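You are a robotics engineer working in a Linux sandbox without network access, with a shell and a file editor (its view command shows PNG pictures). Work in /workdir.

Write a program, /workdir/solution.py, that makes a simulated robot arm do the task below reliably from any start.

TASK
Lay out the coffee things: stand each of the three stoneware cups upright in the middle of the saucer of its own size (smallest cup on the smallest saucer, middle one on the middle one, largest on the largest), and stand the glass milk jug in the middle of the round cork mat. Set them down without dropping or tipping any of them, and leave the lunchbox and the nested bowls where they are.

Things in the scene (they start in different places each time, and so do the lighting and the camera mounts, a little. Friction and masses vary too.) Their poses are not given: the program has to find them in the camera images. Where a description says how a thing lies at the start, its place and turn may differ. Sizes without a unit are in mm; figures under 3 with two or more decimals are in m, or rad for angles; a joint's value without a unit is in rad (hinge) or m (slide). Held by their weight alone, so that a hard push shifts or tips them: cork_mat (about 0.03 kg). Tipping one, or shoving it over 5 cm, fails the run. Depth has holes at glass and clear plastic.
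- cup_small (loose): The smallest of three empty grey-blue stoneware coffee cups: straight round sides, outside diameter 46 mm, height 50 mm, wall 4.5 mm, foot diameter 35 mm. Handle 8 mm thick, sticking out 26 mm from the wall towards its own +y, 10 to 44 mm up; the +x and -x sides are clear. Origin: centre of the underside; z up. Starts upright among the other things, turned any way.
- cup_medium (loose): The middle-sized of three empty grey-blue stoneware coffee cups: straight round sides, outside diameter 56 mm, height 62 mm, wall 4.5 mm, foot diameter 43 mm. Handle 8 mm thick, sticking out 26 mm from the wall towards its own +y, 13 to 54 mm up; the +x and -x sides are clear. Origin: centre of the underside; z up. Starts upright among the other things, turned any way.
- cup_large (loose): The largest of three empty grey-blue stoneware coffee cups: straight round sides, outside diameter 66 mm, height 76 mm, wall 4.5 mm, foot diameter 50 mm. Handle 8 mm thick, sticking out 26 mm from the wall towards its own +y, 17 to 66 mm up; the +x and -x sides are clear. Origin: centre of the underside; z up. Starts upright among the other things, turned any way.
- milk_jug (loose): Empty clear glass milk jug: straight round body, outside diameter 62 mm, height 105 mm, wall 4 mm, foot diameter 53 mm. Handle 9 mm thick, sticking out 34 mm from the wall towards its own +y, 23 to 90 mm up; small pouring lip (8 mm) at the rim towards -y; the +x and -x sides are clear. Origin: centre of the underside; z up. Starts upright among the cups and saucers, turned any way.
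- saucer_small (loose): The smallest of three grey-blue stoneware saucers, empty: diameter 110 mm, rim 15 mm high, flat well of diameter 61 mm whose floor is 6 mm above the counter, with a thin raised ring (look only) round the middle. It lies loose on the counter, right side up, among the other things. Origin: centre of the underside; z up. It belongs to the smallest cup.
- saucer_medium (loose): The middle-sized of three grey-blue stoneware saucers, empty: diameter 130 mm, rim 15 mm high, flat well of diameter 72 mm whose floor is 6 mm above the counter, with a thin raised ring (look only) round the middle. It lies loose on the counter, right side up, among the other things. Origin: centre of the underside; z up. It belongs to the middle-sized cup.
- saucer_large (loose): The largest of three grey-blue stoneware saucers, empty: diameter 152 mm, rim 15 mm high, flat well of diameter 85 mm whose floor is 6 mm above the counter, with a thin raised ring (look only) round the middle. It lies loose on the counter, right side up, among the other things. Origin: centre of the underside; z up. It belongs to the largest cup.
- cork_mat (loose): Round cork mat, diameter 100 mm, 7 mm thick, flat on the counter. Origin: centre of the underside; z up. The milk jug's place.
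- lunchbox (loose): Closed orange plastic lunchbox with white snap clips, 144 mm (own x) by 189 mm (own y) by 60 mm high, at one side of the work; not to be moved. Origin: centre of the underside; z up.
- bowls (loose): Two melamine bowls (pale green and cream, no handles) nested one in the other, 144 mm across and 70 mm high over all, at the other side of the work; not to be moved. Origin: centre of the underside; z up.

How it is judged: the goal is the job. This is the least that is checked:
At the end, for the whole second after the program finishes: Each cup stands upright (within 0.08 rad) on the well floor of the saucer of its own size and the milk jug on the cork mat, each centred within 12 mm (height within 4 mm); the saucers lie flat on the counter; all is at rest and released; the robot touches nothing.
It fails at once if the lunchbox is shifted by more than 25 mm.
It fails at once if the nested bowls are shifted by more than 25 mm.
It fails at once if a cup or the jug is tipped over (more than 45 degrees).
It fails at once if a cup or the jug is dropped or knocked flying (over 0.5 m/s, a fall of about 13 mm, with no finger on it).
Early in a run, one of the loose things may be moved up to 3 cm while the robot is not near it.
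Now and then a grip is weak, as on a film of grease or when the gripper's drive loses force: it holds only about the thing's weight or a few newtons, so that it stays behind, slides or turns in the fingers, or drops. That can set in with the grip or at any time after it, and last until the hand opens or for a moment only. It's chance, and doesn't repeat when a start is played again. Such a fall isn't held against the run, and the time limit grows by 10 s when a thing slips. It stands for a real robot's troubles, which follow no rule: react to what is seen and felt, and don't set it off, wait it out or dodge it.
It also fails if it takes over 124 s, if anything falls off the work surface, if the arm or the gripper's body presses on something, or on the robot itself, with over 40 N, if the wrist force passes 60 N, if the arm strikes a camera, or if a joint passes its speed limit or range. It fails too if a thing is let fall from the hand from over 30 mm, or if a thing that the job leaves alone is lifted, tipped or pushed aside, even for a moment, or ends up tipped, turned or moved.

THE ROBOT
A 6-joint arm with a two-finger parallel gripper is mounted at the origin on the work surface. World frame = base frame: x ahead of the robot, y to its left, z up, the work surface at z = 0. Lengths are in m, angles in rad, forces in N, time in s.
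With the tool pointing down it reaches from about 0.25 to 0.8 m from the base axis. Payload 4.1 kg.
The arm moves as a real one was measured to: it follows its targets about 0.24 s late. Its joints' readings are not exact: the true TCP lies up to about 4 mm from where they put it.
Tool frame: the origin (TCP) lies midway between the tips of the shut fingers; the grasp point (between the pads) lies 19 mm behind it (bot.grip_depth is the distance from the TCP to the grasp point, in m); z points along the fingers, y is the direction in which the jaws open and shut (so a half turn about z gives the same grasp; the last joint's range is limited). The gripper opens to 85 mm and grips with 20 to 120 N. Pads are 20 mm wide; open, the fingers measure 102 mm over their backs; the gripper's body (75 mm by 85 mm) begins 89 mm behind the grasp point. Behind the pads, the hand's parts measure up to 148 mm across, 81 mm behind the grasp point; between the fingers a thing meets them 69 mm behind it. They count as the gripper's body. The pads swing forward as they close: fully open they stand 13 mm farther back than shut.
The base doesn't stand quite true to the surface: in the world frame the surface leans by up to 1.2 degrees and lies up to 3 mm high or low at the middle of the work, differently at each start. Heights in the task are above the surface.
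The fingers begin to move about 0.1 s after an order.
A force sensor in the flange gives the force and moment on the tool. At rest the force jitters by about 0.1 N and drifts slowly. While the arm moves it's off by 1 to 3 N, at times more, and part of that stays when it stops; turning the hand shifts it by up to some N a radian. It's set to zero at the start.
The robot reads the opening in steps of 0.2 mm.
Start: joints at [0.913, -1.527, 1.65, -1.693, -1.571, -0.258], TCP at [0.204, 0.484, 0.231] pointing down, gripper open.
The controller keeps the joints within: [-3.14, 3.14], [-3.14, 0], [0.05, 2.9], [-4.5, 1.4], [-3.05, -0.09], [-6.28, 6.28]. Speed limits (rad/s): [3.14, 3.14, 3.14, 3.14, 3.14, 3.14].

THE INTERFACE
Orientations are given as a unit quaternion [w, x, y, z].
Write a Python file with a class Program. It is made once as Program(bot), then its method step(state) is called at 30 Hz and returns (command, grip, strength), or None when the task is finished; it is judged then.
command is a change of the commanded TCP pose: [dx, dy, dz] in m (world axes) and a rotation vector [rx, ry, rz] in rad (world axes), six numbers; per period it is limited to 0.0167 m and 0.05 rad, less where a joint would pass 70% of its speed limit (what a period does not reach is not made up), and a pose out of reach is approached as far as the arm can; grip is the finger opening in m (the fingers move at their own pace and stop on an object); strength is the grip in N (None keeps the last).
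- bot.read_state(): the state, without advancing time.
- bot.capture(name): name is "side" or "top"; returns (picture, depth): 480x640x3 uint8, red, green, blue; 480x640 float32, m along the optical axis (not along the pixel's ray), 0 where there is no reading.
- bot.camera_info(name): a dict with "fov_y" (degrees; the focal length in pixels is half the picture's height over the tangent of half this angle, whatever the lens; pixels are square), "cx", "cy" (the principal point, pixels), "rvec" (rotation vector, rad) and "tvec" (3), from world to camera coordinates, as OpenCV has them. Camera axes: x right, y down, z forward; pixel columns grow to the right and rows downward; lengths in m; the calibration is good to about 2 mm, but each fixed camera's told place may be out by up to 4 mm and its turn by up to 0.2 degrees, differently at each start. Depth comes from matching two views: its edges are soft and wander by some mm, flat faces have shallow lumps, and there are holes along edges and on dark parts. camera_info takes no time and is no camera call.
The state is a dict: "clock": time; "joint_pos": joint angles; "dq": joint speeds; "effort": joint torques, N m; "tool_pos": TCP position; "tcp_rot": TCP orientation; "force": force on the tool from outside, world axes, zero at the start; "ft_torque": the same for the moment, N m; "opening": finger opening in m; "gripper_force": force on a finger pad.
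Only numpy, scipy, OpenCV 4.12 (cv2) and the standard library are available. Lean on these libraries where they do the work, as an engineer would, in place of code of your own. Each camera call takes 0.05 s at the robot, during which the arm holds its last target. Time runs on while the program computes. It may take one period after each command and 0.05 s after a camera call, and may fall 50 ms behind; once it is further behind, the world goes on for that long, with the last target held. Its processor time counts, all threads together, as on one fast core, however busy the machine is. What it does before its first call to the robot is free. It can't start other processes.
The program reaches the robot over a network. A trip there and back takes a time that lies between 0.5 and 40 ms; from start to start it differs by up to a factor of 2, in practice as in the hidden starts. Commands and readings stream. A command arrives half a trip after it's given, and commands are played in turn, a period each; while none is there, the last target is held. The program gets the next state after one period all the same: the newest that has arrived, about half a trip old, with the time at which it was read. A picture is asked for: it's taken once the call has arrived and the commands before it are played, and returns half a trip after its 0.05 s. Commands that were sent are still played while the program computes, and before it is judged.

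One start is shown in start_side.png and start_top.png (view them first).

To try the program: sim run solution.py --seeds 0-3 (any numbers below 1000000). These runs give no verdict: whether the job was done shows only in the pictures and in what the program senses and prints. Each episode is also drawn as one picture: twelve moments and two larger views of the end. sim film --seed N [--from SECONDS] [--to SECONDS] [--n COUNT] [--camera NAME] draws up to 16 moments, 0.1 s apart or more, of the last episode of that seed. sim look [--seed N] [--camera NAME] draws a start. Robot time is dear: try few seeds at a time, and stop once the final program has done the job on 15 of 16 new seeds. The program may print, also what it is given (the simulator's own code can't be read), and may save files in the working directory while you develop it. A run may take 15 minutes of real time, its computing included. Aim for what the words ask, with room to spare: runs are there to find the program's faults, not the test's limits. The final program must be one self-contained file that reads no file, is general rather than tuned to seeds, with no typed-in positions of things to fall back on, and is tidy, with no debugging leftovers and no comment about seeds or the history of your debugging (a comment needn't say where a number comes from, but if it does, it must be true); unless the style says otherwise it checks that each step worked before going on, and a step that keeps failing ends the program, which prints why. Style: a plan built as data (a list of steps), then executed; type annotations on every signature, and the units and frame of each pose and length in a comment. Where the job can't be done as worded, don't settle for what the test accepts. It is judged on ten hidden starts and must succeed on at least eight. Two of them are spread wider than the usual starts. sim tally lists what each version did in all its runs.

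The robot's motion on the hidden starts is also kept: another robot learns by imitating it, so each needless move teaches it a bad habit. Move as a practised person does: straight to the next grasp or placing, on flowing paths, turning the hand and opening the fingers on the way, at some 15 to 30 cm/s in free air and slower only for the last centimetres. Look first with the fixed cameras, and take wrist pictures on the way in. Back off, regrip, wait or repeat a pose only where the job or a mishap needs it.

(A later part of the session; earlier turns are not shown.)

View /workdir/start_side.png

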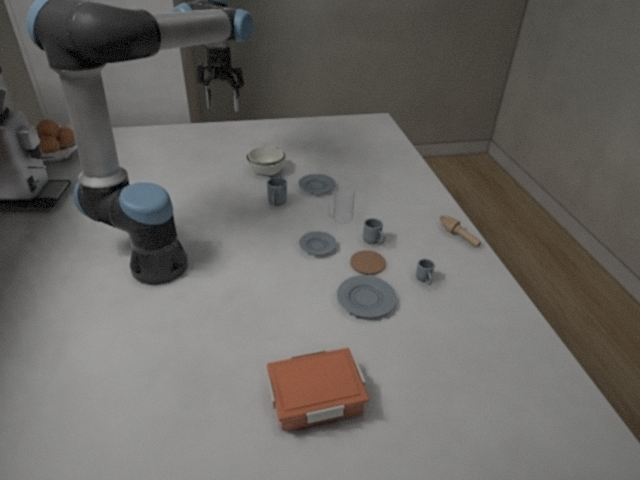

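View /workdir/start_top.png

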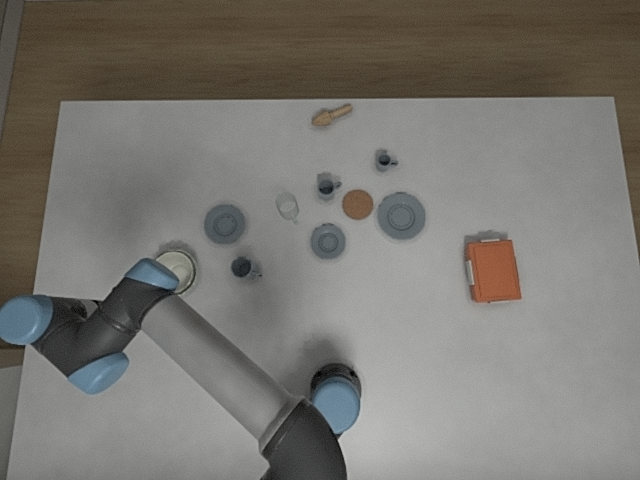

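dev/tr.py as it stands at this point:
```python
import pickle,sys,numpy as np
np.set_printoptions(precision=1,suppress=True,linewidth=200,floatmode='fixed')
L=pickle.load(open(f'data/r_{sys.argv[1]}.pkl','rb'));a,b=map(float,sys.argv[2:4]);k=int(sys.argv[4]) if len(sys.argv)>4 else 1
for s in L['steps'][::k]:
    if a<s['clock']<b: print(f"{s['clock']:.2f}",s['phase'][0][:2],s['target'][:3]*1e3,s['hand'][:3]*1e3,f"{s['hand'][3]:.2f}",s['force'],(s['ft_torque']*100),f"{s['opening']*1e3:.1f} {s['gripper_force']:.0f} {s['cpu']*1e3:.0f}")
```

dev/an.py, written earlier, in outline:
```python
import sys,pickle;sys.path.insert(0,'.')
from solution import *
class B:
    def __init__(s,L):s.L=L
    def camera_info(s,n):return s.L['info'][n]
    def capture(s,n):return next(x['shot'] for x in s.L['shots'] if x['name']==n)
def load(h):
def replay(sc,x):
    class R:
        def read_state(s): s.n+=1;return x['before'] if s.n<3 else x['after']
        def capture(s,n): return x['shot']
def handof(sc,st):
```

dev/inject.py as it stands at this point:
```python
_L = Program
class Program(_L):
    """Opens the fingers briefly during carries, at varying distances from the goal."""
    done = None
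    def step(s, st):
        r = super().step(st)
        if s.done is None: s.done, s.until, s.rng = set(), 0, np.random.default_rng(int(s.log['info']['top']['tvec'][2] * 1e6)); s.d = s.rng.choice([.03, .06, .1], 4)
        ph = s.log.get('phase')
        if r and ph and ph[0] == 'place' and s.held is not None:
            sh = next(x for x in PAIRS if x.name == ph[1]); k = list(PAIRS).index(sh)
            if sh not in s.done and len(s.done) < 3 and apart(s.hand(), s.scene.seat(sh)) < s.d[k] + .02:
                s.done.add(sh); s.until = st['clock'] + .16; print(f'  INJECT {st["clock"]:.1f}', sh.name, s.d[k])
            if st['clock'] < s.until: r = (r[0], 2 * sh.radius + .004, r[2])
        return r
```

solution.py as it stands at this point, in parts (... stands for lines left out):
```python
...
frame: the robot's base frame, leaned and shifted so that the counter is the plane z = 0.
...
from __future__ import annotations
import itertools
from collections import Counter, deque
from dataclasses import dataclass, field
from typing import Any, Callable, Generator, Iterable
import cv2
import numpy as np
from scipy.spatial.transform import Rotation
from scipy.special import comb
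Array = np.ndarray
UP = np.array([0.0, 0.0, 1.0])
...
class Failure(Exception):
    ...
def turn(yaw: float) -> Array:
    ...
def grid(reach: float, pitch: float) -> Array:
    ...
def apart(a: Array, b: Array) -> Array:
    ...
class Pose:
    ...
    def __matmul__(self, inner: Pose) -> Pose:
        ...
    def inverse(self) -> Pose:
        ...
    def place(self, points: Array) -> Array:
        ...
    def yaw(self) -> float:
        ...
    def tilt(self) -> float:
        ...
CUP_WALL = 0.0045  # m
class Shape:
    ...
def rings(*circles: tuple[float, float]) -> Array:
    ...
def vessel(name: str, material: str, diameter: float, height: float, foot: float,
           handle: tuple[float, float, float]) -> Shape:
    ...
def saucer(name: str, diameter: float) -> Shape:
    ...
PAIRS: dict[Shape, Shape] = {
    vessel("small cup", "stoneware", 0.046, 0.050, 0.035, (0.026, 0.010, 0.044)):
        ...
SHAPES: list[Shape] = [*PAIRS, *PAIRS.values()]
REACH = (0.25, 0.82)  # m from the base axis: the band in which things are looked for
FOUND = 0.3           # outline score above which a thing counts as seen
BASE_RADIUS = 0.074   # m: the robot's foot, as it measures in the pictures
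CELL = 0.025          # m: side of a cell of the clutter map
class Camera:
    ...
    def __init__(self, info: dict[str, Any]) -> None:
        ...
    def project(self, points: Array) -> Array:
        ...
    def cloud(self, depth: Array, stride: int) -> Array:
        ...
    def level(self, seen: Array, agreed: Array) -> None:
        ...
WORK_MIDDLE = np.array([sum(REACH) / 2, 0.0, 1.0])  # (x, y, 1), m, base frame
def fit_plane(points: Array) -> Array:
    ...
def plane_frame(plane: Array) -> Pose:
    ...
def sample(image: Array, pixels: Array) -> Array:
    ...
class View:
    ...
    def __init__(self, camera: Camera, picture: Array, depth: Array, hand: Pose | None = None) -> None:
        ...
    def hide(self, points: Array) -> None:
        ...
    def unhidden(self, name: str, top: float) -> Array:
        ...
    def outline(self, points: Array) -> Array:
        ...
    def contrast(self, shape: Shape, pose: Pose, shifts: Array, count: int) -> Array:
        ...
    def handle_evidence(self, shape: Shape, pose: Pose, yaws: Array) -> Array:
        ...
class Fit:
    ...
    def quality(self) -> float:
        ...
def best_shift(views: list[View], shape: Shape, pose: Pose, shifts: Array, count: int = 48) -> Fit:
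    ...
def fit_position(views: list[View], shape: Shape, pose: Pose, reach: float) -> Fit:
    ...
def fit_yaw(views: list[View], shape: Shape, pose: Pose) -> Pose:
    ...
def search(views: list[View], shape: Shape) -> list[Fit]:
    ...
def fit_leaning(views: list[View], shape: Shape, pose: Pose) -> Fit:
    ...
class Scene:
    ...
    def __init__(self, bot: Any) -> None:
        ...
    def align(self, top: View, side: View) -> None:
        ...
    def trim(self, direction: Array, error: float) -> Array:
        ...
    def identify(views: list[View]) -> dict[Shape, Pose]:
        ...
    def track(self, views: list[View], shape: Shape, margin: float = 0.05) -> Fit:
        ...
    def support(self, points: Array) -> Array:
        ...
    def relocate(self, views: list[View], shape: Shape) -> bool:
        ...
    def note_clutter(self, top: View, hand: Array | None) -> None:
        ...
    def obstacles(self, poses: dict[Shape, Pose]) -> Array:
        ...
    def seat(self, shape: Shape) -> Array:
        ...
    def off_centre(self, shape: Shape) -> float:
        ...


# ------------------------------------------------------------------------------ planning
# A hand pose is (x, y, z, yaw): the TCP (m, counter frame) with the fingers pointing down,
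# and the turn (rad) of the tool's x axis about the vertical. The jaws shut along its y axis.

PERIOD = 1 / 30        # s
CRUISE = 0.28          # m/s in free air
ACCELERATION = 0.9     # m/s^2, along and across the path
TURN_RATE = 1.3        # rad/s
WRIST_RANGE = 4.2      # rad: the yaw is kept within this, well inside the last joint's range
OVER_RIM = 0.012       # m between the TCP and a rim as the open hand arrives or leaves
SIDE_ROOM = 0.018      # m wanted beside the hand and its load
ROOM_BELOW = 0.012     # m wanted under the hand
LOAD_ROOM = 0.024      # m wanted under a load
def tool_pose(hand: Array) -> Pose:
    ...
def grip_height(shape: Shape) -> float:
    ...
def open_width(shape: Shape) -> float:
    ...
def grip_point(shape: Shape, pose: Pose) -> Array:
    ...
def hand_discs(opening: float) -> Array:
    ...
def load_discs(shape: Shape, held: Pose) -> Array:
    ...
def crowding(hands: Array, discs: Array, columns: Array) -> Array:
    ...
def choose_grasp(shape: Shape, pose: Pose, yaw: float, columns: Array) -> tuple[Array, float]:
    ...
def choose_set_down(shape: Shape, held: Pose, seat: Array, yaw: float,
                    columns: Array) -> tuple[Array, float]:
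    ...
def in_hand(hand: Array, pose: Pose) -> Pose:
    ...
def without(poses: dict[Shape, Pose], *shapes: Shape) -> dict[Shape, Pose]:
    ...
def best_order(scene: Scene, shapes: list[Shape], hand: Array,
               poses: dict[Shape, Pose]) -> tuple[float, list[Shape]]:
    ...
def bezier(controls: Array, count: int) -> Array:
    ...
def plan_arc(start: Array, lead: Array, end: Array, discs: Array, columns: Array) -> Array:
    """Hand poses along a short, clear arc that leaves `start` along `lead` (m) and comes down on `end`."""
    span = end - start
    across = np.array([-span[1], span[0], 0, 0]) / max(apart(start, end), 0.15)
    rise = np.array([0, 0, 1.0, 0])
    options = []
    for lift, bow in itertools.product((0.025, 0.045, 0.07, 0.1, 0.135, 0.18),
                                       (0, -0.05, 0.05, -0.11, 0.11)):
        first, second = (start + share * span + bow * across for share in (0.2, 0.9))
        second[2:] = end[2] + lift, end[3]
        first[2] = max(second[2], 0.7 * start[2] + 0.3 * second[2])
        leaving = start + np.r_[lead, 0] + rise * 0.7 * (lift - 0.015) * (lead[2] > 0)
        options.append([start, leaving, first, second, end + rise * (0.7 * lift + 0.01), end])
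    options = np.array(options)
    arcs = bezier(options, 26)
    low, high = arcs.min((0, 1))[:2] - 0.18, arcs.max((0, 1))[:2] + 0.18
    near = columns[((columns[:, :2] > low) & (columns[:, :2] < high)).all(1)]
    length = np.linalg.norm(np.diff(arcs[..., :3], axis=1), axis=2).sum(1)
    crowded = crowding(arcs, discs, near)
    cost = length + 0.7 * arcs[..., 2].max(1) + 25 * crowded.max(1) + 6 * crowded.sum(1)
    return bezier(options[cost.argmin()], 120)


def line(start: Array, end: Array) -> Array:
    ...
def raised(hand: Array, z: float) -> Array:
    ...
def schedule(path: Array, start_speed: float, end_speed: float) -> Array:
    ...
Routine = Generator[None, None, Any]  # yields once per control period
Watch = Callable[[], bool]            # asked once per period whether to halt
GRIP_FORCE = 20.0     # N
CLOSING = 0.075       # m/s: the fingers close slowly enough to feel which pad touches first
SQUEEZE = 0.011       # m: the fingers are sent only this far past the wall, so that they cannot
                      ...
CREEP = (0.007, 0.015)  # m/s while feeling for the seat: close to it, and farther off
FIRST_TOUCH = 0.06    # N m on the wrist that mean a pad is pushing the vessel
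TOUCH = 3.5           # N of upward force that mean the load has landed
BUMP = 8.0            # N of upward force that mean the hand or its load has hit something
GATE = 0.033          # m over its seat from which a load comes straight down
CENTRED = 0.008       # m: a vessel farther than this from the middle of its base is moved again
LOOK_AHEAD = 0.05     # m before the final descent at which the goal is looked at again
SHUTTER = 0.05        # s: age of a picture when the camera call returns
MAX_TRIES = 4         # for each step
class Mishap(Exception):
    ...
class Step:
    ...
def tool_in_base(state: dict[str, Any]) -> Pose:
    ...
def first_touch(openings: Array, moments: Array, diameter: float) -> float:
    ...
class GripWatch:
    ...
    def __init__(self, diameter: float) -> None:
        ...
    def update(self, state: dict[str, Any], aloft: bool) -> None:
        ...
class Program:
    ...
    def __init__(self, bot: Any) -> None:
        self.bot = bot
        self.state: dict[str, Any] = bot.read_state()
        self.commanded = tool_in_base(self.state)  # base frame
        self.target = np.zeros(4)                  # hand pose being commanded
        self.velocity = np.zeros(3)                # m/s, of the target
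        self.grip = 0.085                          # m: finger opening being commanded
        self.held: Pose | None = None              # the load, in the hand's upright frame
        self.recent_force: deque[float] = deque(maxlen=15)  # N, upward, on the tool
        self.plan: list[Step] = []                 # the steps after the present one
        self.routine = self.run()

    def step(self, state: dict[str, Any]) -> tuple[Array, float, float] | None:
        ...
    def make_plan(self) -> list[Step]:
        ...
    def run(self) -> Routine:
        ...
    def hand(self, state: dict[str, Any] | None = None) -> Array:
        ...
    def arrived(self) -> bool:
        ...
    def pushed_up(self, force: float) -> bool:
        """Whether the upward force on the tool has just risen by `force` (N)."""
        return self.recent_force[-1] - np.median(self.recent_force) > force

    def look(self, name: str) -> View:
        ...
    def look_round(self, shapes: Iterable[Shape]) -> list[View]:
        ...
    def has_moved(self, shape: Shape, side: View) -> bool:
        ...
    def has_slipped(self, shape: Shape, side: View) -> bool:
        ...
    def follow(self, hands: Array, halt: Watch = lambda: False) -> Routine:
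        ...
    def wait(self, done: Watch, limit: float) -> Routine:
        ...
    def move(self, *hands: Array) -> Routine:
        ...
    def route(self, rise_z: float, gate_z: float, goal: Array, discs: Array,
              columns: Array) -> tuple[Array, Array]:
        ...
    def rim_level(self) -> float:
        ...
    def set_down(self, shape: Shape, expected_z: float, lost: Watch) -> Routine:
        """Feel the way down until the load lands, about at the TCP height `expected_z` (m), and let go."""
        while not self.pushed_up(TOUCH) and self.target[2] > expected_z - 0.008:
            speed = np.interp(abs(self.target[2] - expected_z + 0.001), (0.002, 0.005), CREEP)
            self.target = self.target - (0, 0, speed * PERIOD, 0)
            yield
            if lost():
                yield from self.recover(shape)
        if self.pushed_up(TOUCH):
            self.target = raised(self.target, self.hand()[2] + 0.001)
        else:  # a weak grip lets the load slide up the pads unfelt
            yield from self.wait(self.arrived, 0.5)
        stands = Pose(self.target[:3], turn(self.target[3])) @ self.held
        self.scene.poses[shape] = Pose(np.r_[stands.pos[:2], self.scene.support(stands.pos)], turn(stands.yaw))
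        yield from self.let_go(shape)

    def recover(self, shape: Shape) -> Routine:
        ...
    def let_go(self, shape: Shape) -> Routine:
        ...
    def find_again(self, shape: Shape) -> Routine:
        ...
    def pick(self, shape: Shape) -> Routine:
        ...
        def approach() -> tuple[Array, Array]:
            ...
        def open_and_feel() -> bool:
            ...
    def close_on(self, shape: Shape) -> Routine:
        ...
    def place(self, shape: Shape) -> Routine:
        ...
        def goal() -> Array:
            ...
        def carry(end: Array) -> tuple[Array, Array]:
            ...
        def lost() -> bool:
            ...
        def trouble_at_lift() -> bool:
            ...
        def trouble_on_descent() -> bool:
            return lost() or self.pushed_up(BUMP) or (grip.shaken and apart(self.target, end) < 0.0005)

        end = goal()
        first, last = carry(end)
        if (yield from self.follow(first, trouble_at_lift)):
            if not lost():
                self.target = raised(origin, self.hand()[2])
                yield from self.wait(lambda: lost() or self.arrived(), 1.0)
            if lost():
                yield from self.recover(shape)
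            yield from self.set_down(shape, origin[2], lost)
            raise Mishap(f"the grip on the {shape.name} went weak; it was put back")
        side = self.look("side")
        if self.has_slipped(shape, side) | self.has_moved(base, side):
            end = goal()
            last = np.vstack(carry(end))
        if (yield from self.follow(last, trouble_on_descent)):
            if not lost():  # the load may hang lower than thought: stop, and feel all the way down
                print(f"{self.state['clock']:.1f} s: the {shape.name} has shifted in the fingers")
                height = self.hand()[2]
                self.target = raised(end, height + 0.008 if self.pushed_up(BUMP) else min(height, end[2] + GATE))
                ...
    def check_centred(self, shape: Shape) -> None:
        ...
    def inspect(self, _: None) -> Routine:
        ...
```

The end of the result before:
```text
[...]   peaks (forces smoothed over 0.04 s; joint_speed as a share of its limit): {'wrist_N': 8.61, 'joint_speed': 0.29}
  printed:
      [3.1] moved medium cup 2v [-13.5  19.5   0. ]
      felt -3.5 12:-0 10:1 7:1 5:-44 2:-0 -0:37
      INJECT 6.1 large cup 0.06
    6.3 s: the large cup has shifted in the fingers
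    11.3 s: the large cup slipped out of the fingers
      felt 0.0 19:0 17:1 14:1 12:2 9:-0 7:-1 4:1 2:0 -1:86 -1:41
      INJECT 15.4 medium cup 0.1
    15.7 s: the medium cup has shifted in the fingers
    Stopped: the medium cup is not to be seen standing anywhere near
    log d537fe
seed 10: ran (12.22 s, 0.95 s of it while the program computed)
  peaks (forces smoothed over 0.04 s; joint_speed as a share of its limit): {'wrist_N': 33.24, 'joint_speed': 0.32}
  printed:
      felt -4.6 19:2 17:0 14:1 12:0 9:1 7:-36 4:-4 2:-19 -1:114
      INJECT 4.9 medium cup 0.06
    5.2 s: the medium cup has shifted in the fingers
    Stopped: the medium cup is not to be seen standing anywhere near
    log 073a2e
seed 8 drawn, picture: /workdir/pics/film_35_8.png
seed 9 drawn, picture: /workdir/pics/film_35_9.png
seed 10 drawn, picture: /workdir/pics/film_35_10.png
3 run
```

```bash
cd /workdir; python3 dev/tr.py 366efc 10.9 12.2 2;echo; python3 dev/tr.py 073a2e 4.9 6.2 2; echo; python3 dev/tr.py d537fe 15.4 16.6 2; echo; python3 dev/tr.py 366efc 5.3 6.8 2; python3 -c "
import cv2,numpy as np
cv2.imwrite('pics/v.png',np.vstack([cv2.imread(f'pics/film_35_{i}.png')[675:] for i in(8,9,10)]))"
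```

View /workdir/pics/v.png

```text
11.03 pl [ 690.9 -151.0   98.4] [ 666.2 -103.3  109.0] 0.23 [-1.9  4.0 -2.6] [-19.7 -11.8  -5.9] 63.9 22 1
11.09 pl [ 695.6 -159.8   92.1] [ 672.6 -115.7  107.1] 0.23 [-2.7  5.1 -2.1] [-4.4 -4.3 -6.1] 63.9 22 0
11.16 pl [ 698.2 -164.6   84.1] [ 678.9 -127.3  104.7] 0.23 [-2.4  5.4  0.0] [-4.3 -3.5 -6.4] 69.5 0 0
11.22 pl [ 699.0 -166.0   73.8] [ 684.8 -138.2  101.2] 0.23 [-2.4  4.8  0.7] [-6.3 -5.1 -6.9] 69.9 0 0
11.29 pl [ 699.0 -166.0   73.8] [ 689.6 -147.5   96.1] 0.23 [-1.7  4.6  1.0] [-8.9 -6.3 -5.1] 67.5 0 0
11.36 pl [ 699.0 -166.0  120.2] [ 693.2 -154.4   89.8] 0.23 [-1.8  3.1 -1.0] [-10.7  -6.7  -6.2] 57.9 0 0
11.43 pl [ 699.0 -166.0  123.1] [ 695.4 -159.1   83.9] 0.23 [-2.3  4.8 -0.8] [-7.6 -4.2 -6.6] 55.1 0 0
11.49 pl [ 699.0 -166.0  126.0] [ 696.4 -161.7   82.8] 0.23 [-1.9  4.3 -3.0] [-3.6 -2.5 -6.4] 57.5 0 0
11.56 pl [ 699.0 -166.0  128.5] [ 697.4 -163.5   91.0] 0.23 [-1.3  4.7 -0.9] [-3.9 -3.0 -7.5] 67.3 0 0
11.62 pl [ 699.0 -166.0  130.6] [ 698.6 -164.8  102.5] 0.23 [-1.7  4.9  0.3] [-3.0 -4.1 -5.3] 77.3 0 0
11.69 pl [ 699.0 -166.0  131.0] [ 699.1 -165.4  112.1] 0.23 [-2.6  4.3  0.5] [-2.4 -2.8 -6.7] 84.8 0 1
11.76 pl [ 699.0 -166.0  131.0] [ 699.2 -165.8  119.0] 0.23 [-2.4  5.0  0.7] [-1.4 -2.0 -5.7] 85.0 0 0
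11.82 pl [ 699.0 -166.0  131.0] [ 699.2 -165.9  123.7] 0.23 [-2.4  4.3  0.2] [-1.1 -2.5 -6.6] 85.0 0 0
11.89 pl [ 699.0 -166.0  131.0] [ 699.2 -166.0  126.7] 0.23 [-2.0  4.6  0.2] [ 0.4 -2.7 -6.8] 85.0 0 0
11.96 pl [ 699.0 -166.0  132.1] [ 699.1 -166.0  128.5] 0.23 [-1.9  4.7 -0.0] [-0.8 -2.4 -6.5] 85.0 0 108

4.96 pl [582.5 188.5  84.3] [529.3 186.8  89.4] 1.73 [ 0.6 -1.4 -1.3] [-0.5 -9.7 -4.5] 55.3 21 0
5.03 pl [592.2 188.8  79.6] [542.8 187.2  88.9] 1.73 [-1.2 -2.1 -0.8] [ 0.4 -4.9 -5.0] 55.3 21 0
5.09 pl [596.8 189.0  72.4] [556.0 187.6  87.9] 1.73 [ 0.1 -1.4 -0.1] [-0.3 -7.3 -4.1] 59.7 0 0
5.16 pl [597.5 189.0  66.1] [568.3 188.1  85.8] 1.73 [-0.8 -1.2  0.6] [  0.8 -12.1  -5.4] 59.9 0 0
5.22 pl [597.5 189.0  66.1] [578.6 188.4  82.2] 1.73 [ 0.2 -1.6  0.6] [ -0.1 -16.8  -3.6] 57.5 0 0
5.29 pl [597.5 189.0  66.1] [586.1 188.6  77.6] 1.73 [ 4.1  0.9 22.7] [  89.1 -170.6   -3.3] 48.0 11 0
5.36 pl [597.5 189.0  66.1] [593.0 189.2  76.0] 1.73 [ 7.2  1.3 32.2] [ 114.4 -286.8   -7.0] 45.3 15 0
5.42 pl [597.5 189.0  66.1] [596.6 189.4  74.3] 1.73 [ 5.7 -0.0 15.3] [  50.0 -174.9   -4.3] 45.1 6 0
5.49 pl [597.5 189.0 103.6] [595.5 189.0  69.7] 1.73 [-0.6 -0.9 -1.4] [-1.7 -0.3 -3.7] 45.1 0 0
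5.56 pl [597.5 189.0 107.4] [595.8 188.9  68.4] 1.73 [-0.7 -1.2 -2.1] [ 0.7 -6.4 -6.4] 45.1 0 0
5.62 pl [597.5 189.0 110.6] [596.3 188.9  74.2] 1.73 [-0.8 -1.0 -1.8] [-0.0 -3.4 -4.7] 52.2 0 0
5.69 pl [597.5 189.0 113.3] [597.2 189.0  84.4] 1.73 [-0.2 -1.1  0.5] [-0.4 -5.0 -4.5] 62.2 0 0
5.76 pl [597.5 189.0 115.6] [597.7 189.0  93.7] 1.73 [-0.5 -1.2  0.1] [ 0.2 -3.3 -4.8] 72.2 0 1
5.83 pl [597.5 189.0 117.0] [597.8 189.0 100.9] 1.73 [-0.3 -1.9 -0.0] [ 1.0 -2.4 -4.8] 81.3 0 0
5.89 pl [597.5 189.0 117.0] [597.8 189.0 106.3] 1.73 [ 0.2 -0.9 -0.1] [ 0.1 -0.5 -4.0] 81.9 0 0
5.96 pl [597.5 189.0 117.0] [597.7 189.0 110.3] 1.73 [ 0.3 -1.0 -0.2] [ 0.1 -1.1 -4.3] 81.9 0 0
6.03 pl [597.5 189.0 117.0] [597.7 189.0 113.0] 1.73 [ 0.1 -1.1 -0.3] [ 1.4 -1.8 -5.3] 81.9 0 0
6.09 pl [597.5 189.0 118.2] [597.6 189.0 114.6] 1.73 [ 0.0 -1.2 -0.3] [ 0.5 -0.3 -3.3] 81.9 0 98

15.49 pl [ 548.7 -263.3   86.4] [ 502.5 -235.6   89.8] 0.49 [-1.5 -2.2 -1.2] [ -6.8 -17.3   4.0] 55.7 1 1
15.56 pl [ 559.1 -269.5   83.5] [ 515.2 -243.3   89.5] 0.49 [-1.5 -1.4  0.1] [-2.9 -6.9  3.6] 59.9 0 1
15.62 pl [ 566.8 -274.2   78.6] [ 526.5 -250.0   88.8] 0.49 [-1.5 -1.6  0.9] [ 0.8 -4.8  2.9] 59.9 0 0
15.69 pl [ 570.1 -276.3   71.3] [ 537.3 -256.6   87.5] 0.49 [-1.7 -1.8  0.4] [-1.4 -7.4  3.7] 57.5 0 0
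15.76 pl [ 570.5 -276.5  115.6] [ 547.3 -262.6   85.2] 0.49 [-1.6 -2.4  0.5] [ -4.0 -10.8   2.2] 48.0 0 2
15.82 pl [ 570.5 -276.5  117.0] [ 555.5 -267.6   81.3] 0.49 [-0.8 -2.2  0.9] [ -5.4 -16.2   4.5] 45.1 0 0
15.89 pl [ 570.5 -276.5  117.0] [ 560.8 -270.7   79.4] 0.49 [-0.9 -2.1 -2.9] [ -3.7 -10.9   2.5] 47.5 0 1
15.96 pl [ 570.5 -276.5  117.0] [ 564.6 -273.0   86.2] 0.49 [-0.6 -1.9 -1.1] [ -1.8 -10.7   5.3] 57.1 0 0
16.02 pl [ 570.5 -276.5  117.0] [ 567.5 -274.8   96.2] 0.49 [-1.2 -2.0  0.3] [-3.8 -9.4  5.4] 67.3 0 0
16.09 pl [ 570.5 -276.5  117.0] [ 569.0 -275.7  104.1] 0.49 [-1.1 -1.5  0.6] [-1.2 -6.8  4.0] 77.3 0 0
16.16 pl [ 570.5 -276.5  117.0] [ 569.8 -276.1  109.2] 0.49 [-1.6 -1.8  0.1] [-0.2 -5.4  4.8] 81.9 0 0
16.23 pl [ 570.5 -276.5  117.0] [ 570.1 -276.3  112.5] 0.49 [-1.2 -1.6 -0.1] [-0.4 -5.7  3.3] 81.9 0 0
16.29 pl [ 570.5 -276.5  118.2] [ 570.3 -276.4  114.3] 0.49 [-1.7 -1.8 -0.0] [ 0.1 -6.0  3.8] 81.9 0 97
16.54 pl [ 570.5 -276.5  121.6] [ 570.5 -276.5  116.7] 0.49 [-1.0 -2.2 -0.4] [ 0.3 -4.6  5.3] 81.9 0 0

5.33 pl [654.0 235.0 101.4] [625.4 273.2 111.3] 1.21 [ 0.1  0.8 -2.5] [  5.5 -11.0  -0.1] 61.0 22 0
5.39 pl [655.7 228.3  96.0] [634.2 264.1 109.5] 1.21 [ 0.2  0.3 -0.4] [ 1.7 -9.3 -0.0] 65.7 0 0
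5.46 pl [656.0 226.5  90.8] [641.5 254.8 107.2] 1.21 [0.7 0.1 0.4] [-2.6 -8.1 -1.2] 65.9 0 0
5.53 pl [656.0 226.5  90.8] [646.8 245.9 103.8] 1.21 [ 0.8 -1.0 -0.1] [-8.7 -7.1 -0.1] 63.5 0 0
5.59 pl [656.0 226.5  90.8] [650.3 238.9  99.8] 1.21 [0.1 2.0 3.1] [  6.8 -71.8  -2.4] 53.9 3 1
5.66 pl [656.0 226.5  90.8] [653.0 234.2  97.8] 1.21 [-8.6 -1.7 26.9] [ -1.3 299.6  11.2] 51.9 19 0
5.72 pl [656.0 226.5  90.8] [654.7 231.4  96.9] 1.21 [-10.7  -0.7  34.7] [ 30.5 383.6  16.1] 51.9 20 1
5.79 pl [656.0 226.5  90.8] [655.9 229.7  96.4] 1.21 [-12.6  -0.3  42.7] [ 40.5 470.7  17.1] 51.9 21 0
5.86 pl [656.0 226.5  90.8] [656.4 228.7  96.0] 1.21 [-12.9  -1.3  44.3] [ 28.0 471.9  20.5] 51.9 22 0
5.92 pl [656.0 226.5  96.9] [656.8 228.1  95.8] 1.21 [-13.4  -1.0  45.4] [ 29.6 486.9  18.7] 51.9 22 0
5.99 pl [656.0 226.5  96.9] [656.8 227.7  95.8] 1.21 [-13.3  -0.8  40.7] [ 40.3 474.4  19.4] 51.9 22 0
6.06 pl [656.0 226.5  96.9] [656.3 227.1  94.9] 1.21 [ 0.2 -0.6 -1.0] [-3.8  0.5  1.4] 59.1 0 0
6.12 pi [656.0 226.5  97.6] [655.9 226.7  94.6] 1.21 [0.8 0.4 0.3] [ 5.4 -7.4  0.1] 69.0 0 111
6.38 pi [656.0 226.5 101.3] [656.0 226.5  96.5] 1.21 [ 0.2  0.4 -0.2] [-0.5 -1.8  0.9] 85.0 0 0
6.44 pi [656.0 226.5 109.3] [656.0 226.5  96.8] 1.21 [ 0.5  0.2 -0.4] [ 0.4 -2.1  1.4] 85.0 0 0
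6.51 pi [656.0 226.5 120.6] [655.9 226.5  97.9] 1.21 [ 0.7 -0.2 -0.7] [-0.3 -3.5  0.4] 85.0 0 1
6.58 pi [655.2 226.4 129.3] [655.9 226.5 100.9] 1.21 [ 0.4  0.3 -1.4] [-0.5 -2.9 -0.0] 85.0 0 0
6.64 pi [650.5 225.7 133.3] [655.9 226.5 106.3] 1.21 [ 0.2  0.4 -0.5] [ 0.2 -2.0 -0.4] 85.0 0 0
6.71 pi [640.8 224.4 133.7] [655.8 226.5 113.3] 1.21 [ 1.3 -0.0 -0.3] [ 1.0 -7.1  0.8] 85.0 0 0
6.78 pi [628.0 222.7 131.9] [654.6 226.3 120.1] 1.20 [1.1 0.2 0.7] [  0.9 -11.6   0.2] 85.0 0 0
```

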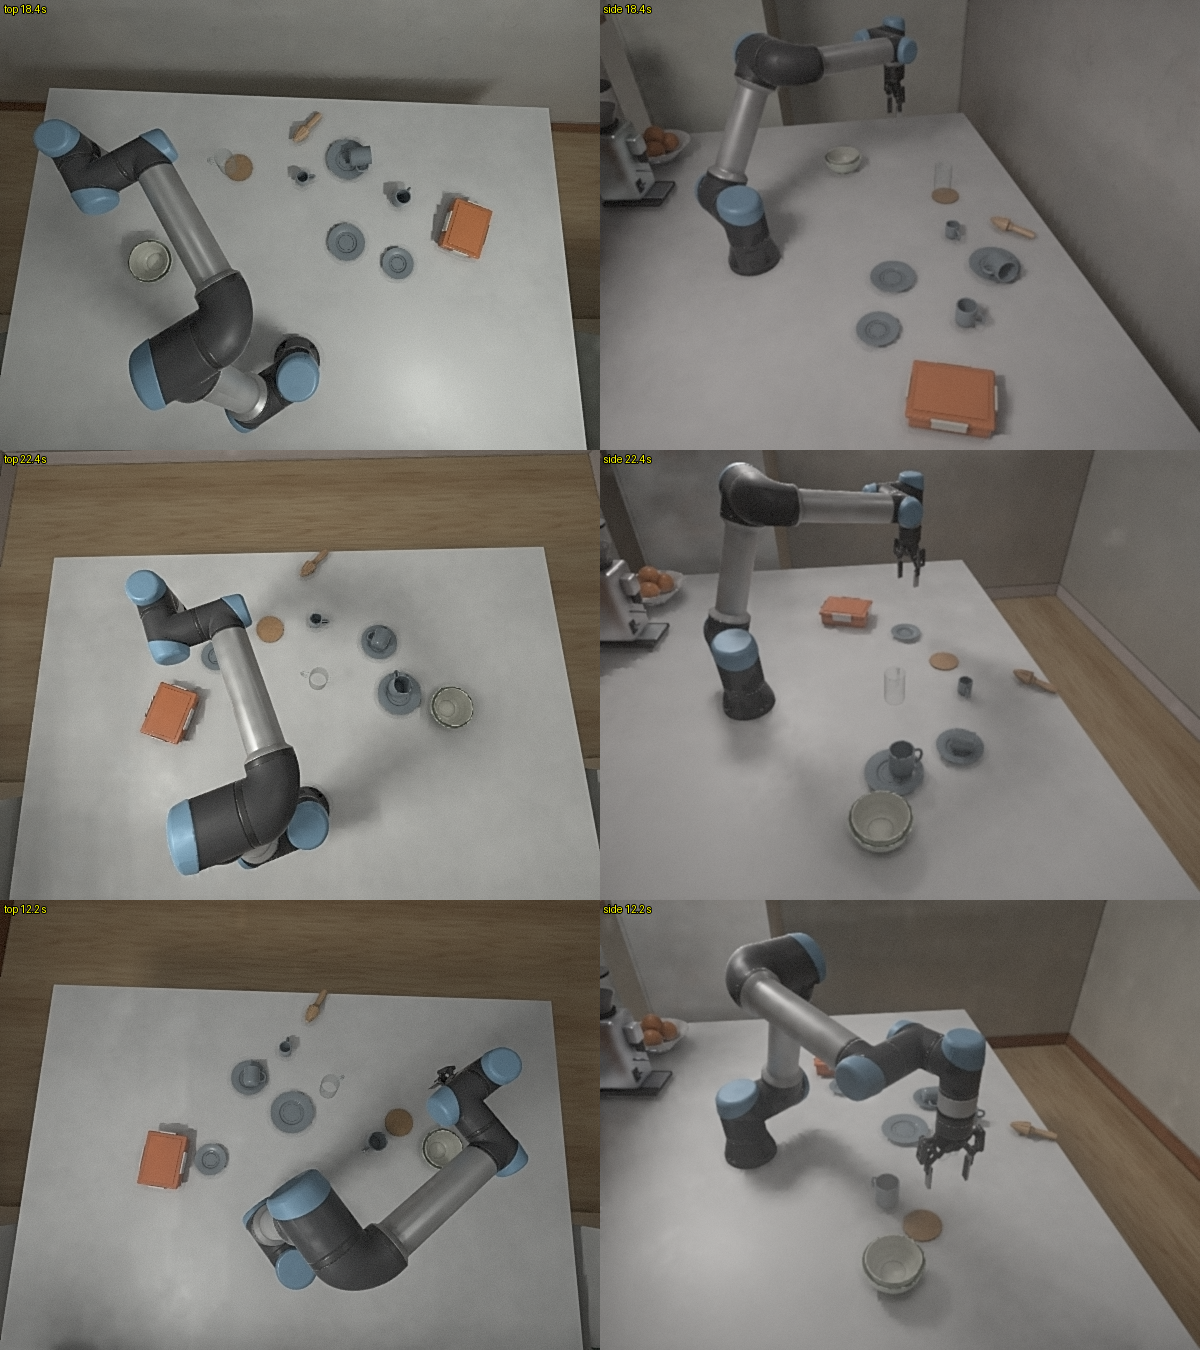

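```bash
cd /workdir; cat dev/ed.py - <<'E' | python3
rep("deque(maxlen=15)","deque(maxlen=30)")
rep("np.median(self.recent_force) > force","np.percentile(self.recent_force, 30) > force")
between("                height = self.hand()[2]\n","            if lost():\n                yield from self.recover(shape)\n        yield from self.set_down(shape, base.seat",'''                self.target = raised(end, min(self.hand()[2], end[2] + GATE + 0.01))
                if (yield from self.wait(lambda: lost() or self.pushed_up(BUMP), 0.4)) and not lost():
                    self.target = raised(end, self.hand()[2] + 0.01)
                    yield from self.wait(lost, 0.5)
''')
rep("CRUISE = 0.28 ","CRUISE = 0.26 ")
rep("(0.025, 0.045, 0.07, 0.1, 0.135, 0.18)","(0.02, 0.04, 0.065, 0.095, 0.13, 0.18)")
save()
s=open('/workdir/dev/inject.py').read()
rep("        r = super().step(st)","        if s.done and st['clock'] < s.until + .2 and st['gripper_force'] < 1 and s.held is not None: st = dict(st, opening=.03)\n        r = super().step(st)")
rep("s.rng.choice([.03, .06, .1], 4)","s.rng.permutation([-.005, .01, .14, .02])")
open('/workdir/dev/inject.py','w').write(s)
E
cat solution.py dev/tail.py dev/inject.py > dev/injected.py; sim run dev/injected.py --seeds 11-13
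```

```text
seed 11: ran (36.57 s, 1.3 s of it while the program computed)
  peaks (forces smoothed over 0.04 s; joint_speed as a share of its limit): {'wrist_N': 10.22, 'joint_speed': 0.4}
  printed:
      [2.8] moved small cup 1v [  4.5 -20.    0. ]
      [2.8] moved small cup 2v [  4.5 -21.    0. ]
      felt -2.1 19:-0 17:-1 14:1 12:-2 9:0 7:-6 4:3 2:-12 -0:43
      INJECT 6.3 small cup -0.005
    9.7 s: the small cup slipped out of the fingers
      felt 0.0 16:1 14:0 11:-0 9:2 6:1 4:-2 1:-0 -1:71 -2:6
      INJECT 14.0 milk jug 0.01
    18.6 s: the milk jug slipped out of the fingers
      felt -2.1 19:-1 17:-1 14:1 12:-0 9:1 7:-0 4:-1 2:-8 -1:81 -2:36
      INJECT 21.6 medium cup 0.14
    22.7 s: the medium cup slipped out of the fingers
      felt -4.6 19:-0 17:-1 14:0 12:-0 9:-1 7:-27 4:-2 2:-18 -1:110 -1:48
      felt 2.3 12:0 10:1 7:-0 5:0 2:6 -0:-57 -2:15
    Done; off centre by 8.0 mm (small cup), 0.0 mm (medium cup), 0.0 mm (large cup), 5.3 mm (milk jug)
    log eab2f1
seed 12: ran (52.55 s, 1.36 s of it while the program computed)
  peaks (forces smoothed over 0.04 s; joint_speed as a share of its limit): {'wrist_N': 12.21, 'joint_speed': 0.39}
  printed:
      [4.5] moved medium saucer 2v [21.   8.5  0. ]
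      felt -3.1 16:-2 14:-1 11:-1 9:-1 6:-1 4:-19 1:-12 -1:-23
      INJECT 7.7 milk jug 0.01
    10.9 s: the milk jug slipped out of the fingers
      felt 0.0 19:-1 17:0 14:-1 12:-0 9:-0 7:0 4:-0 2:-2 -1:38 -1:21
      INJECT 15.4 small cup 0.14
    16.1 s: the small cup slipped out of the fingers
      felt 2.1 19:0 17:-0 14:-1 12:-1 9:-0 7:-1 4:1 2:34 -1:-64 -1:-10
      felt 0.0 12:-2 10:-2 7:-2 5:-1 2:-1 -0:-65 -2:-37
      INJECT 25.5 large cup -0.005
    29.0 s: the large cup slipped out of the fingers
      felt 0.0 12:2 10:2 7:2 5:3 2:2 -0:-16 -1:11
      felt 0.0 19:1 17:1 14:2 12:1 9:2 7:1 4:3 2:5 -0:-2
    40.3 s: the medium cup has shifted in the fingers
      [46.7] moved medium cup 2v [-1.5 -6.5  0. ]
      felt 0.0 16:-3 14:-2 11:-2 9:-4 6:-4 4:-4 1:-2 -1:71 -2:5
    Done; off centre by 0.0 mm (small cup), 6.7 mm (medium cup), 0.0 mm (large cup), 0.0 mm (milk jug)
    log a9fae6
seed 13: ran (49.29 s, 1.62 s of it while the program computed)
  peaks (forces smoothed over 0.04 s; joint_speed as a share of its limit): {'wrist_N': 14.95, 'joint_speed': 0.43}
  printed:
      felt -2.3 12:0 10:1 7:-0 5:10 2:-50 -0:121
      INJECT 6.0 large cup -0.005
      [9.1] moved cork mat 2v [ 14. -20.   0.]
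    9.1 s: the large cup slipped out of the fingers
      felt 0.0 12:-1 10:1 7:1 5:-0 2:0 -0:103
      felt -2.1 19:1 17:1 14:-1 12:1 9:1 7:1 4:2 2:-37 -1:3 -2:-49
      INJECT 18.3 medium cup 0.01
    21.2 s: the medium cup slipped out of the fingers
      felt 0.0 19:0 17:0 14:-1 12:1 9:-0 7:0 4:-0 2:1 -1:41 -2:29
      [29.0] moved medium cup 2v [0. 7. 0.]
      felt -2.1 19:-0 17:1 14:-1 12:1 9:-0 7:0 4:-0 2:-16 -0:103
      INJECT 31.6 small cup 0.02
    35.0 s: the small cup slipped out of the fingers
      felt 0.0 16:1 14:0 11:1 9:0 6:-0 4:-0 1:1 -1:-7
      felt 0.0 19:-1 17:0 14:-1 12:-0 9:-0 7:-1 4:-1 2:-1 -0:69
    Done; off centre by 0.0 mm (small cup), 7.0 mm (medium cup), 0.0 mm (large cup), 0.0 mm (milk jug)
    log d69f72
seed 11 drawn, picture: /workdir/pics/film_38_11.png
seed 12 drawn, picture: /workdir/pics/film_38_12.png
seed 13 drawn, picture: /workdir/pics/film_38_13.png
3 run
```

```bash
cd /workdir; cat > dev/ends.py <<'E'
import cv2,numpy as np,sys
t=[]
for f in sys.argv[1:]:
    im=cv2.imread(f)[675:];a=im[90:320,130:510];b=im[110:340,760:1140]
    t.append(cv2.putText(cv2.resize(np.hstack([a,b]),None,fx=1.25,fy=1.25,interpolation=cv2.INTER_CUBIC),f.split('_')[-1][:-4],(5,25),0,.8,(0,255,255),2))
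if len(t)%2:t.append(t[0]*0)
cv2.imwrite('pics/v.png',np.vstack([np.hstack(t[i:i+2]) for i in range(0,len(t),2)]))
E
python3 dev/ends.py pics/film_38_1[123].png; python3 dev/tr.py a9fae6 38.5 44 3; cat > dev/fin.py <<'E'
import sys;sys.path.insert(0,'dev')
from an import *
for h in sys.argv[1:]:
    L,sc=load(h);sh=L['shots'];print(h,len(sh))
    for s in PAIRS:
        o=[]
        for n in('top','side'):
            for x in sh[::-1][:12]:
                if x['name']!=n or x['poses'] is None:continue
                po=Pose(*x['poses'][s.name]);b=Pose(*x['poses'][PAIRS[s].name])
                if apart(po.pos,b.pos)>.02:continue
                v=replay(sc,x)[1];f=fit_position([v],s,Pose(b.pos+UP*PAIRS[s].seat),.018);g=fit_position([v],PAIRS[s],b,.006)
                if f.visible>.85:o.append(f'{n} {(f.pose.pos-b.pos)[:2]*1e3} q{f.quality:.2f} base {(g.pose.pos-b.pos)[:2]*1e3}');break
        print(f'  {s.name:11}',*o)
E
python3 dev/fin.py eab2f1 a9fae6 d69f72
```

View /workdir/pics/v.png

```text
38.60 pl [463.4  -9.0 100.8] [493.4 -71.5  98.3] 4.15 [ 2.7  0.4 -0.4] [-0.9 14.2  8.9] 54.6 28 0
38.70 pl [453.3  14.8 101.4] [482.5 -48.1  99.5] 4.15 [ 2.6  0.2 -1.7] [-3.1 14.6  6.7] 54.6 28 0
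38.80 pl [443.5  38.7 101.8] [471.9 -24.6 100.3] 4.15 [ 3.0 -0.6 -1.8] [-2.1 11.6  8.0] 54.6 28 0
38.90 pl [434.0  62.7 102.1] [461.6  -0.9 101.0] 4.15 [ 1.9 -0.1 -1.4] [-1.6 13.7  8.2] 54.6 28 0
39.00 pl [424.8  86.9 102.2] [451.6  22.9 101.5] 4.15 [ 2.8 -0.6 -1.5] [ 0.1 13.5  7.5] 54.6 28 0
39.10 pl [415.9 111.1 102.2] [442.0  46.8 101.9] 4.15 [ 2.2  0.4 -1.3] [-4.1 10.5  9.0] 54.6 28 0
39.20 pl [407.4 135.5 101.9] [432.6  70.9 102.0] 4.15 [ 3.0 -0.3 -0.9] [-1.3 13.2  6.9] 54.6 28 0
39.30 pl [399.2 160.0 101.6] [423.6  95.0 102.1] 4.15 [ 3.5  0.3 -1.0] [-1.5 13.3  8.8] 54.6 28 1
39.40 pl [391.4 184.7 101.0] [414.9 119.2 101.9] 4.15 [ 2.0  0.4 -1.9] [-0.6 13.3  6.5] 54.6 28 0
39.50 pl [384.1 209.4 100.1] [406.5 143.5 101.6] 4.15 [ 3.0  0.7 -0.9] [-3.4 13.3  9.2] 54.6 28 0
39.60 pl [377.2 234.3  98.8] [398.5 168.0 101.1] 4.15 [ 2.8  0.4 -1.1] [-1.4 13.3  7.4] 54.6 28 0
39.70 pl [371.0 259.3  97.1] [390.9 192.5 100.4] 4.15 [ 2.4 -0.1 -0.3] [-3.4 13.3  7.6] 54.6 28 0
39.80 pl [365.5 284.5  94.5] [383.8 217.2  99.4] 4.15 [ 3.0 -0.3 -0.5] [ 0.9 14.9  8.2] 54.6 28 0
39.90 pl [361.4 309.1  90.5] [377.3 241.9  98.0] 4.15 [ 2.5  0.8 -1.1] [-1.2 14.2  8.1] 54.6 28 19
40.06 pl [359.4 328.5  84.7] [368.7 278.3  94.6] 4.15 [ 2.5  0.8 -1.6] [ 2.7 14.3  8.5] 54.6 28 0
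40.16 pl [359.5 340.7  75.8] [365.0 297.0  91.8] 4.15 [ 2.3  0.3 -1.7] [ 2.9 14.4  6.8] 54.6 28 0
40.26 pl [360.0 343.5  76.1] [362.6 314.6  87.3] 4.15 [ 1.6  0.4 -0.8] [ 8.1 13.2  5.7] 54.6 28 0
40.36 pl [360.0 343.5  76.1] [361.1 328.3  80.6] 4.15 [ 2.6  1.1 -2.5] [12.1 14.4  8.6] 54.6 28 0
40.46 pl [360.0 343.5  76.1] [360.4 336.2  77.5] 4.15 [ 2.4  0.3 -1.8] [10.2 12.0  5.3] 54.6 28 0
40.56 pl [360.0 343.5  76.1] [360.1 340.2  76.6] 4.15 [ 2.6  0.5 -1.1] [ 3.1 10.8  8.3] 54.6 28 0
40.66 pl [360.0 343.5  75.6] [360.0 342.0  76.2] 4.15 [ 2.2  0.5 -1.0] [-0.4 11.1  9.0] 54.6 28 0
40.76 pl [360.0 343.5  74.1] [360.0 342.8  76.0] 4.15 [ 2.4  0.6 -1.2] [-0.6 13.0  7.2] 54.6 28 1
40.86 pl [360.0 343.5  72.6] [360.0 343.2  75.6] 4.15 [ 2.5  0.9 -1.3] [-2.3 12.9  8.8] 54.6 28 0
40.96 pl [360.0 343.5  71.1] [359.9 343.3  74.6] 4.15 [ 2.7  0.8 -1.1] [-2.9 12.5 10.2] 54.6 28 0
41.06 pl [360.0 343.5  69.6] [359.9 343.4  73.3] 4.15 [ 2.4  0.6 -1.2] [-1.9 12.4  8.3] 54.6 28 0
41.16 pl [360.0 343.5  68.1] [359.9 343.4  72.0] 4.15 [ 2.5  0.4 -1.0] [-2.4 10.9  8.1] 54.6 28 0
41.26 pl [360.0 343.5  66.6] [359.9 343.4  70.5] 4.15 [ 2.7  0.5 -1.1] [-3.1 11.4  8.2] 54.6 28 0
41.36 pl [360.0 343.5  65.1] [359.9 343.4  69.0] 4.15 [ 2.5  0.6 -0.8] [-2.7 14.3  9.8] 54.6 28 0
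41.46 pl [360.0 343.5  63.6] [359.9 343.4  67.5] 4.15 [ 2.7  0.4 -1.1] [-2.4 12.8  9.1] 54.6 28 0
41.56 pl [360.0 343.5  62.1] [359.9 343.4  66.0] 4.15 [ 2.1  0.5 -1.5] [-1.0 10.6  7.5] 54.6 28 0
41.66 pl [360.0 343.5  60.6] [359.9 343.4  64.5] 4.15 [ 2.1  0.4 -1.2] [-2.2 10.0  7.1] 54.6 28 0
41.76 pl [360.0 343.5  59.1] [359.9 343.5  63.0] 4.15 [ 2.7  0.5 -0.7] [-4.5 10.8  8.3] 54.6 28 0
41.86 pl [360.0 343.5  57.6] [359.9 343.4  61.5] 4.15 [ 2.4  0.5 -0.9] [-1.7 10.5  7.5] 54.6 28 0
41.96 pl [360.0 343.5  56.1] [359.9 343.5  60.0] 4.15 [ 2.5  0.7 -1.1] [-0.3 12.7  7.9] 54.6 28 0
42.06 pl [360.0 343.5  54.6] [359.9 343.4  58.5] 4.15 [ 2.1  0.7 -1.2] [-3.3  9.7  8.1] 54.6 28 0
42.16 pl [360.0 343.5  53.1] [359.9 343.5  57.0] 4.15 [ 2.1  0.9 -1.3] [-3.6  9.7  8.2] 54.6 28 0
42.26 pl [360.0 343.5  51.6] [359.9 343.5  55.5] 4.15 [ 2.0  0.7 -1.5] [-2.4 10.1  8.1] 54.6 28 0
42.36 pl [360.0 343.5  50.1] [359.9 343.4  54.0] 4.15 [ 2.4  0.5 -0.3] [-3.0  9.5  7.4] 54.6 28 0
42.46 pl [360.0 343.5  48.6] [359.9 343.5  52.5] 4.15 [ 2.3  0.4 -0.9] [-2.7 10.5  7.8] 54.6 28 0
42.56 pl [360.0 343.5  47.1] [359.9 343.5  51.0] 4.15 [ 2.2  0.5 -0.8] [-2.2  9.1  7.8] 54.6 28 0
42.66 pl [360.0 343.5  45.6] [359.9 343.4  49.5] 4.15 [ 2.6  0.3 -1.0] [-1.2 10.7  8.7] 54.6 28 0
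42.76 pl [360.0 343.5  44.1] [359.9 343.4  48.0] 4.15 [ 1.9  0.0 -1.2] [-1.8 10.0  7.7] 54.6 28 0
42.86 pl [360.0 343.5  42.6] [359.9 343.5  46.5] 4.15 [ 2.6  0.5 -1.4] [-1.7 12.8  8.9] 54.6 28 0
42.96 pl [360.0 343.5  41.1] [359.9 343.4  45.0] 4.15 [ 2.7  0.5 -1.8] [-0.2 13.9  8.9] 54.6 28 0
43.06 pl [360.0 343.5  39.6] [359.9 343.5  43.5] 4.15 [ 2.5  0.1 -0.9] [-0.9 12.1  7.6] 54.6 28 0
43.16 pl [360.0 343.5  38.1] [359.9 343.5  42.0] 4.15 [ 2.5  0.2 -1.2] [-1.2 12.4  7.8] 54.6 28 0
43.26 pl [360.0 343.5  36.6] [359.9 343.5  40.5] 4.15 [ 2.5  0.5 -0.9] [-1.8 12.8  8.9] 54.6 28 0
43.36 pl [360.0 343.5  35.4] [359.9 343.4  39.0] 4.15 [ 2.7  0.2 -1.2] [-1.1 13.4  8.8] 54.6 28 0
43.46 pl [360.0 343.5  34.4] [359.9 343.4  37.6] 4.15 [ 2.6 -0.1 -1.2] [-1.8 13.2  8.3] 54.6 28 0
43.56 pl [360.0 343.5  37.3] [359.9 343.4  36.3] 4.15 [ 1.5 -1.1  3.3] [-35.7  42.4   8.0] 54.6 29 0
43.66 pl [360.0 343.5  37.3] [360.4 343.7  36.0] 4.15 [-0.3 -1.0 12.7] [-51.7  92.1   7.6] 54.6 29 0
43.93 pi [360.0 343.5  39.2] [360.0 343.5  36.9] 4.15 [2.3 0.5 0.2] [-1.3 12.8  8.4] 81.9 0 0
eab2f1 40
  small cup   top [-7.0 -0.5] q0.43 base [0.5 0.5] side [-8.0  3.5] q0.54 base [ 0.0 -8.5]
  medium cup  top [-1.0 -1.0] q0.43 base [ 0.5 -1.0] side [-0.5 -0.5] q0.48 base [2.5 0.0]
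  large cup   side [2.0 1.5] q0.48 base [-1.0 -0.5]
  milk jug    top [4.5 3.0] q0.83 base [ 1.5 -1.0] side [4.5 3.0] q0.95 base [ 0.0 -0.5]
a9fae6 49
  small cup   top [-1.0 -0.5] q0.51 base [-1.0  0.5] side [2.0 0.0] q0.55 base [ 0.5 -1.0]
  medium cup  top [-0.5 -7.0] q0.44 base [0.0 1.5] side [-3.0 -5.0] q0.56 base [-3.0  0.5]
  large cup   top [ 2.0 -1.5] q0.44 base [3.5 0.0] side [2.5 2.5] q0.56 base [0.0 0.0]
  milk jug    top [ 1.0 -9.0] q0.85 base [1.5 0.0] side [-1.5  0.0] q0.84 base [-2.0 -1.5]
d69f72 50
  small cup   top [-14.0  -1.5] q0.41 base [0.0 1.0] side [-11.0   2.0] q0.65 base [0.5 3.0]
  medium cup  top [0.5 7.5] q0.49 base [1.0 1.5] side [1.5 6.5] q0.66 base [-1.0 -5.0]
  large cup   top [0.5 1.5] q0.39 base [0.0 1.5] side [-1.0  2.0] q0.65 base [0.5 1.0]
  milk jug    side [ 0.0 -0.5] q0.95 base [1.0 1.0]
```

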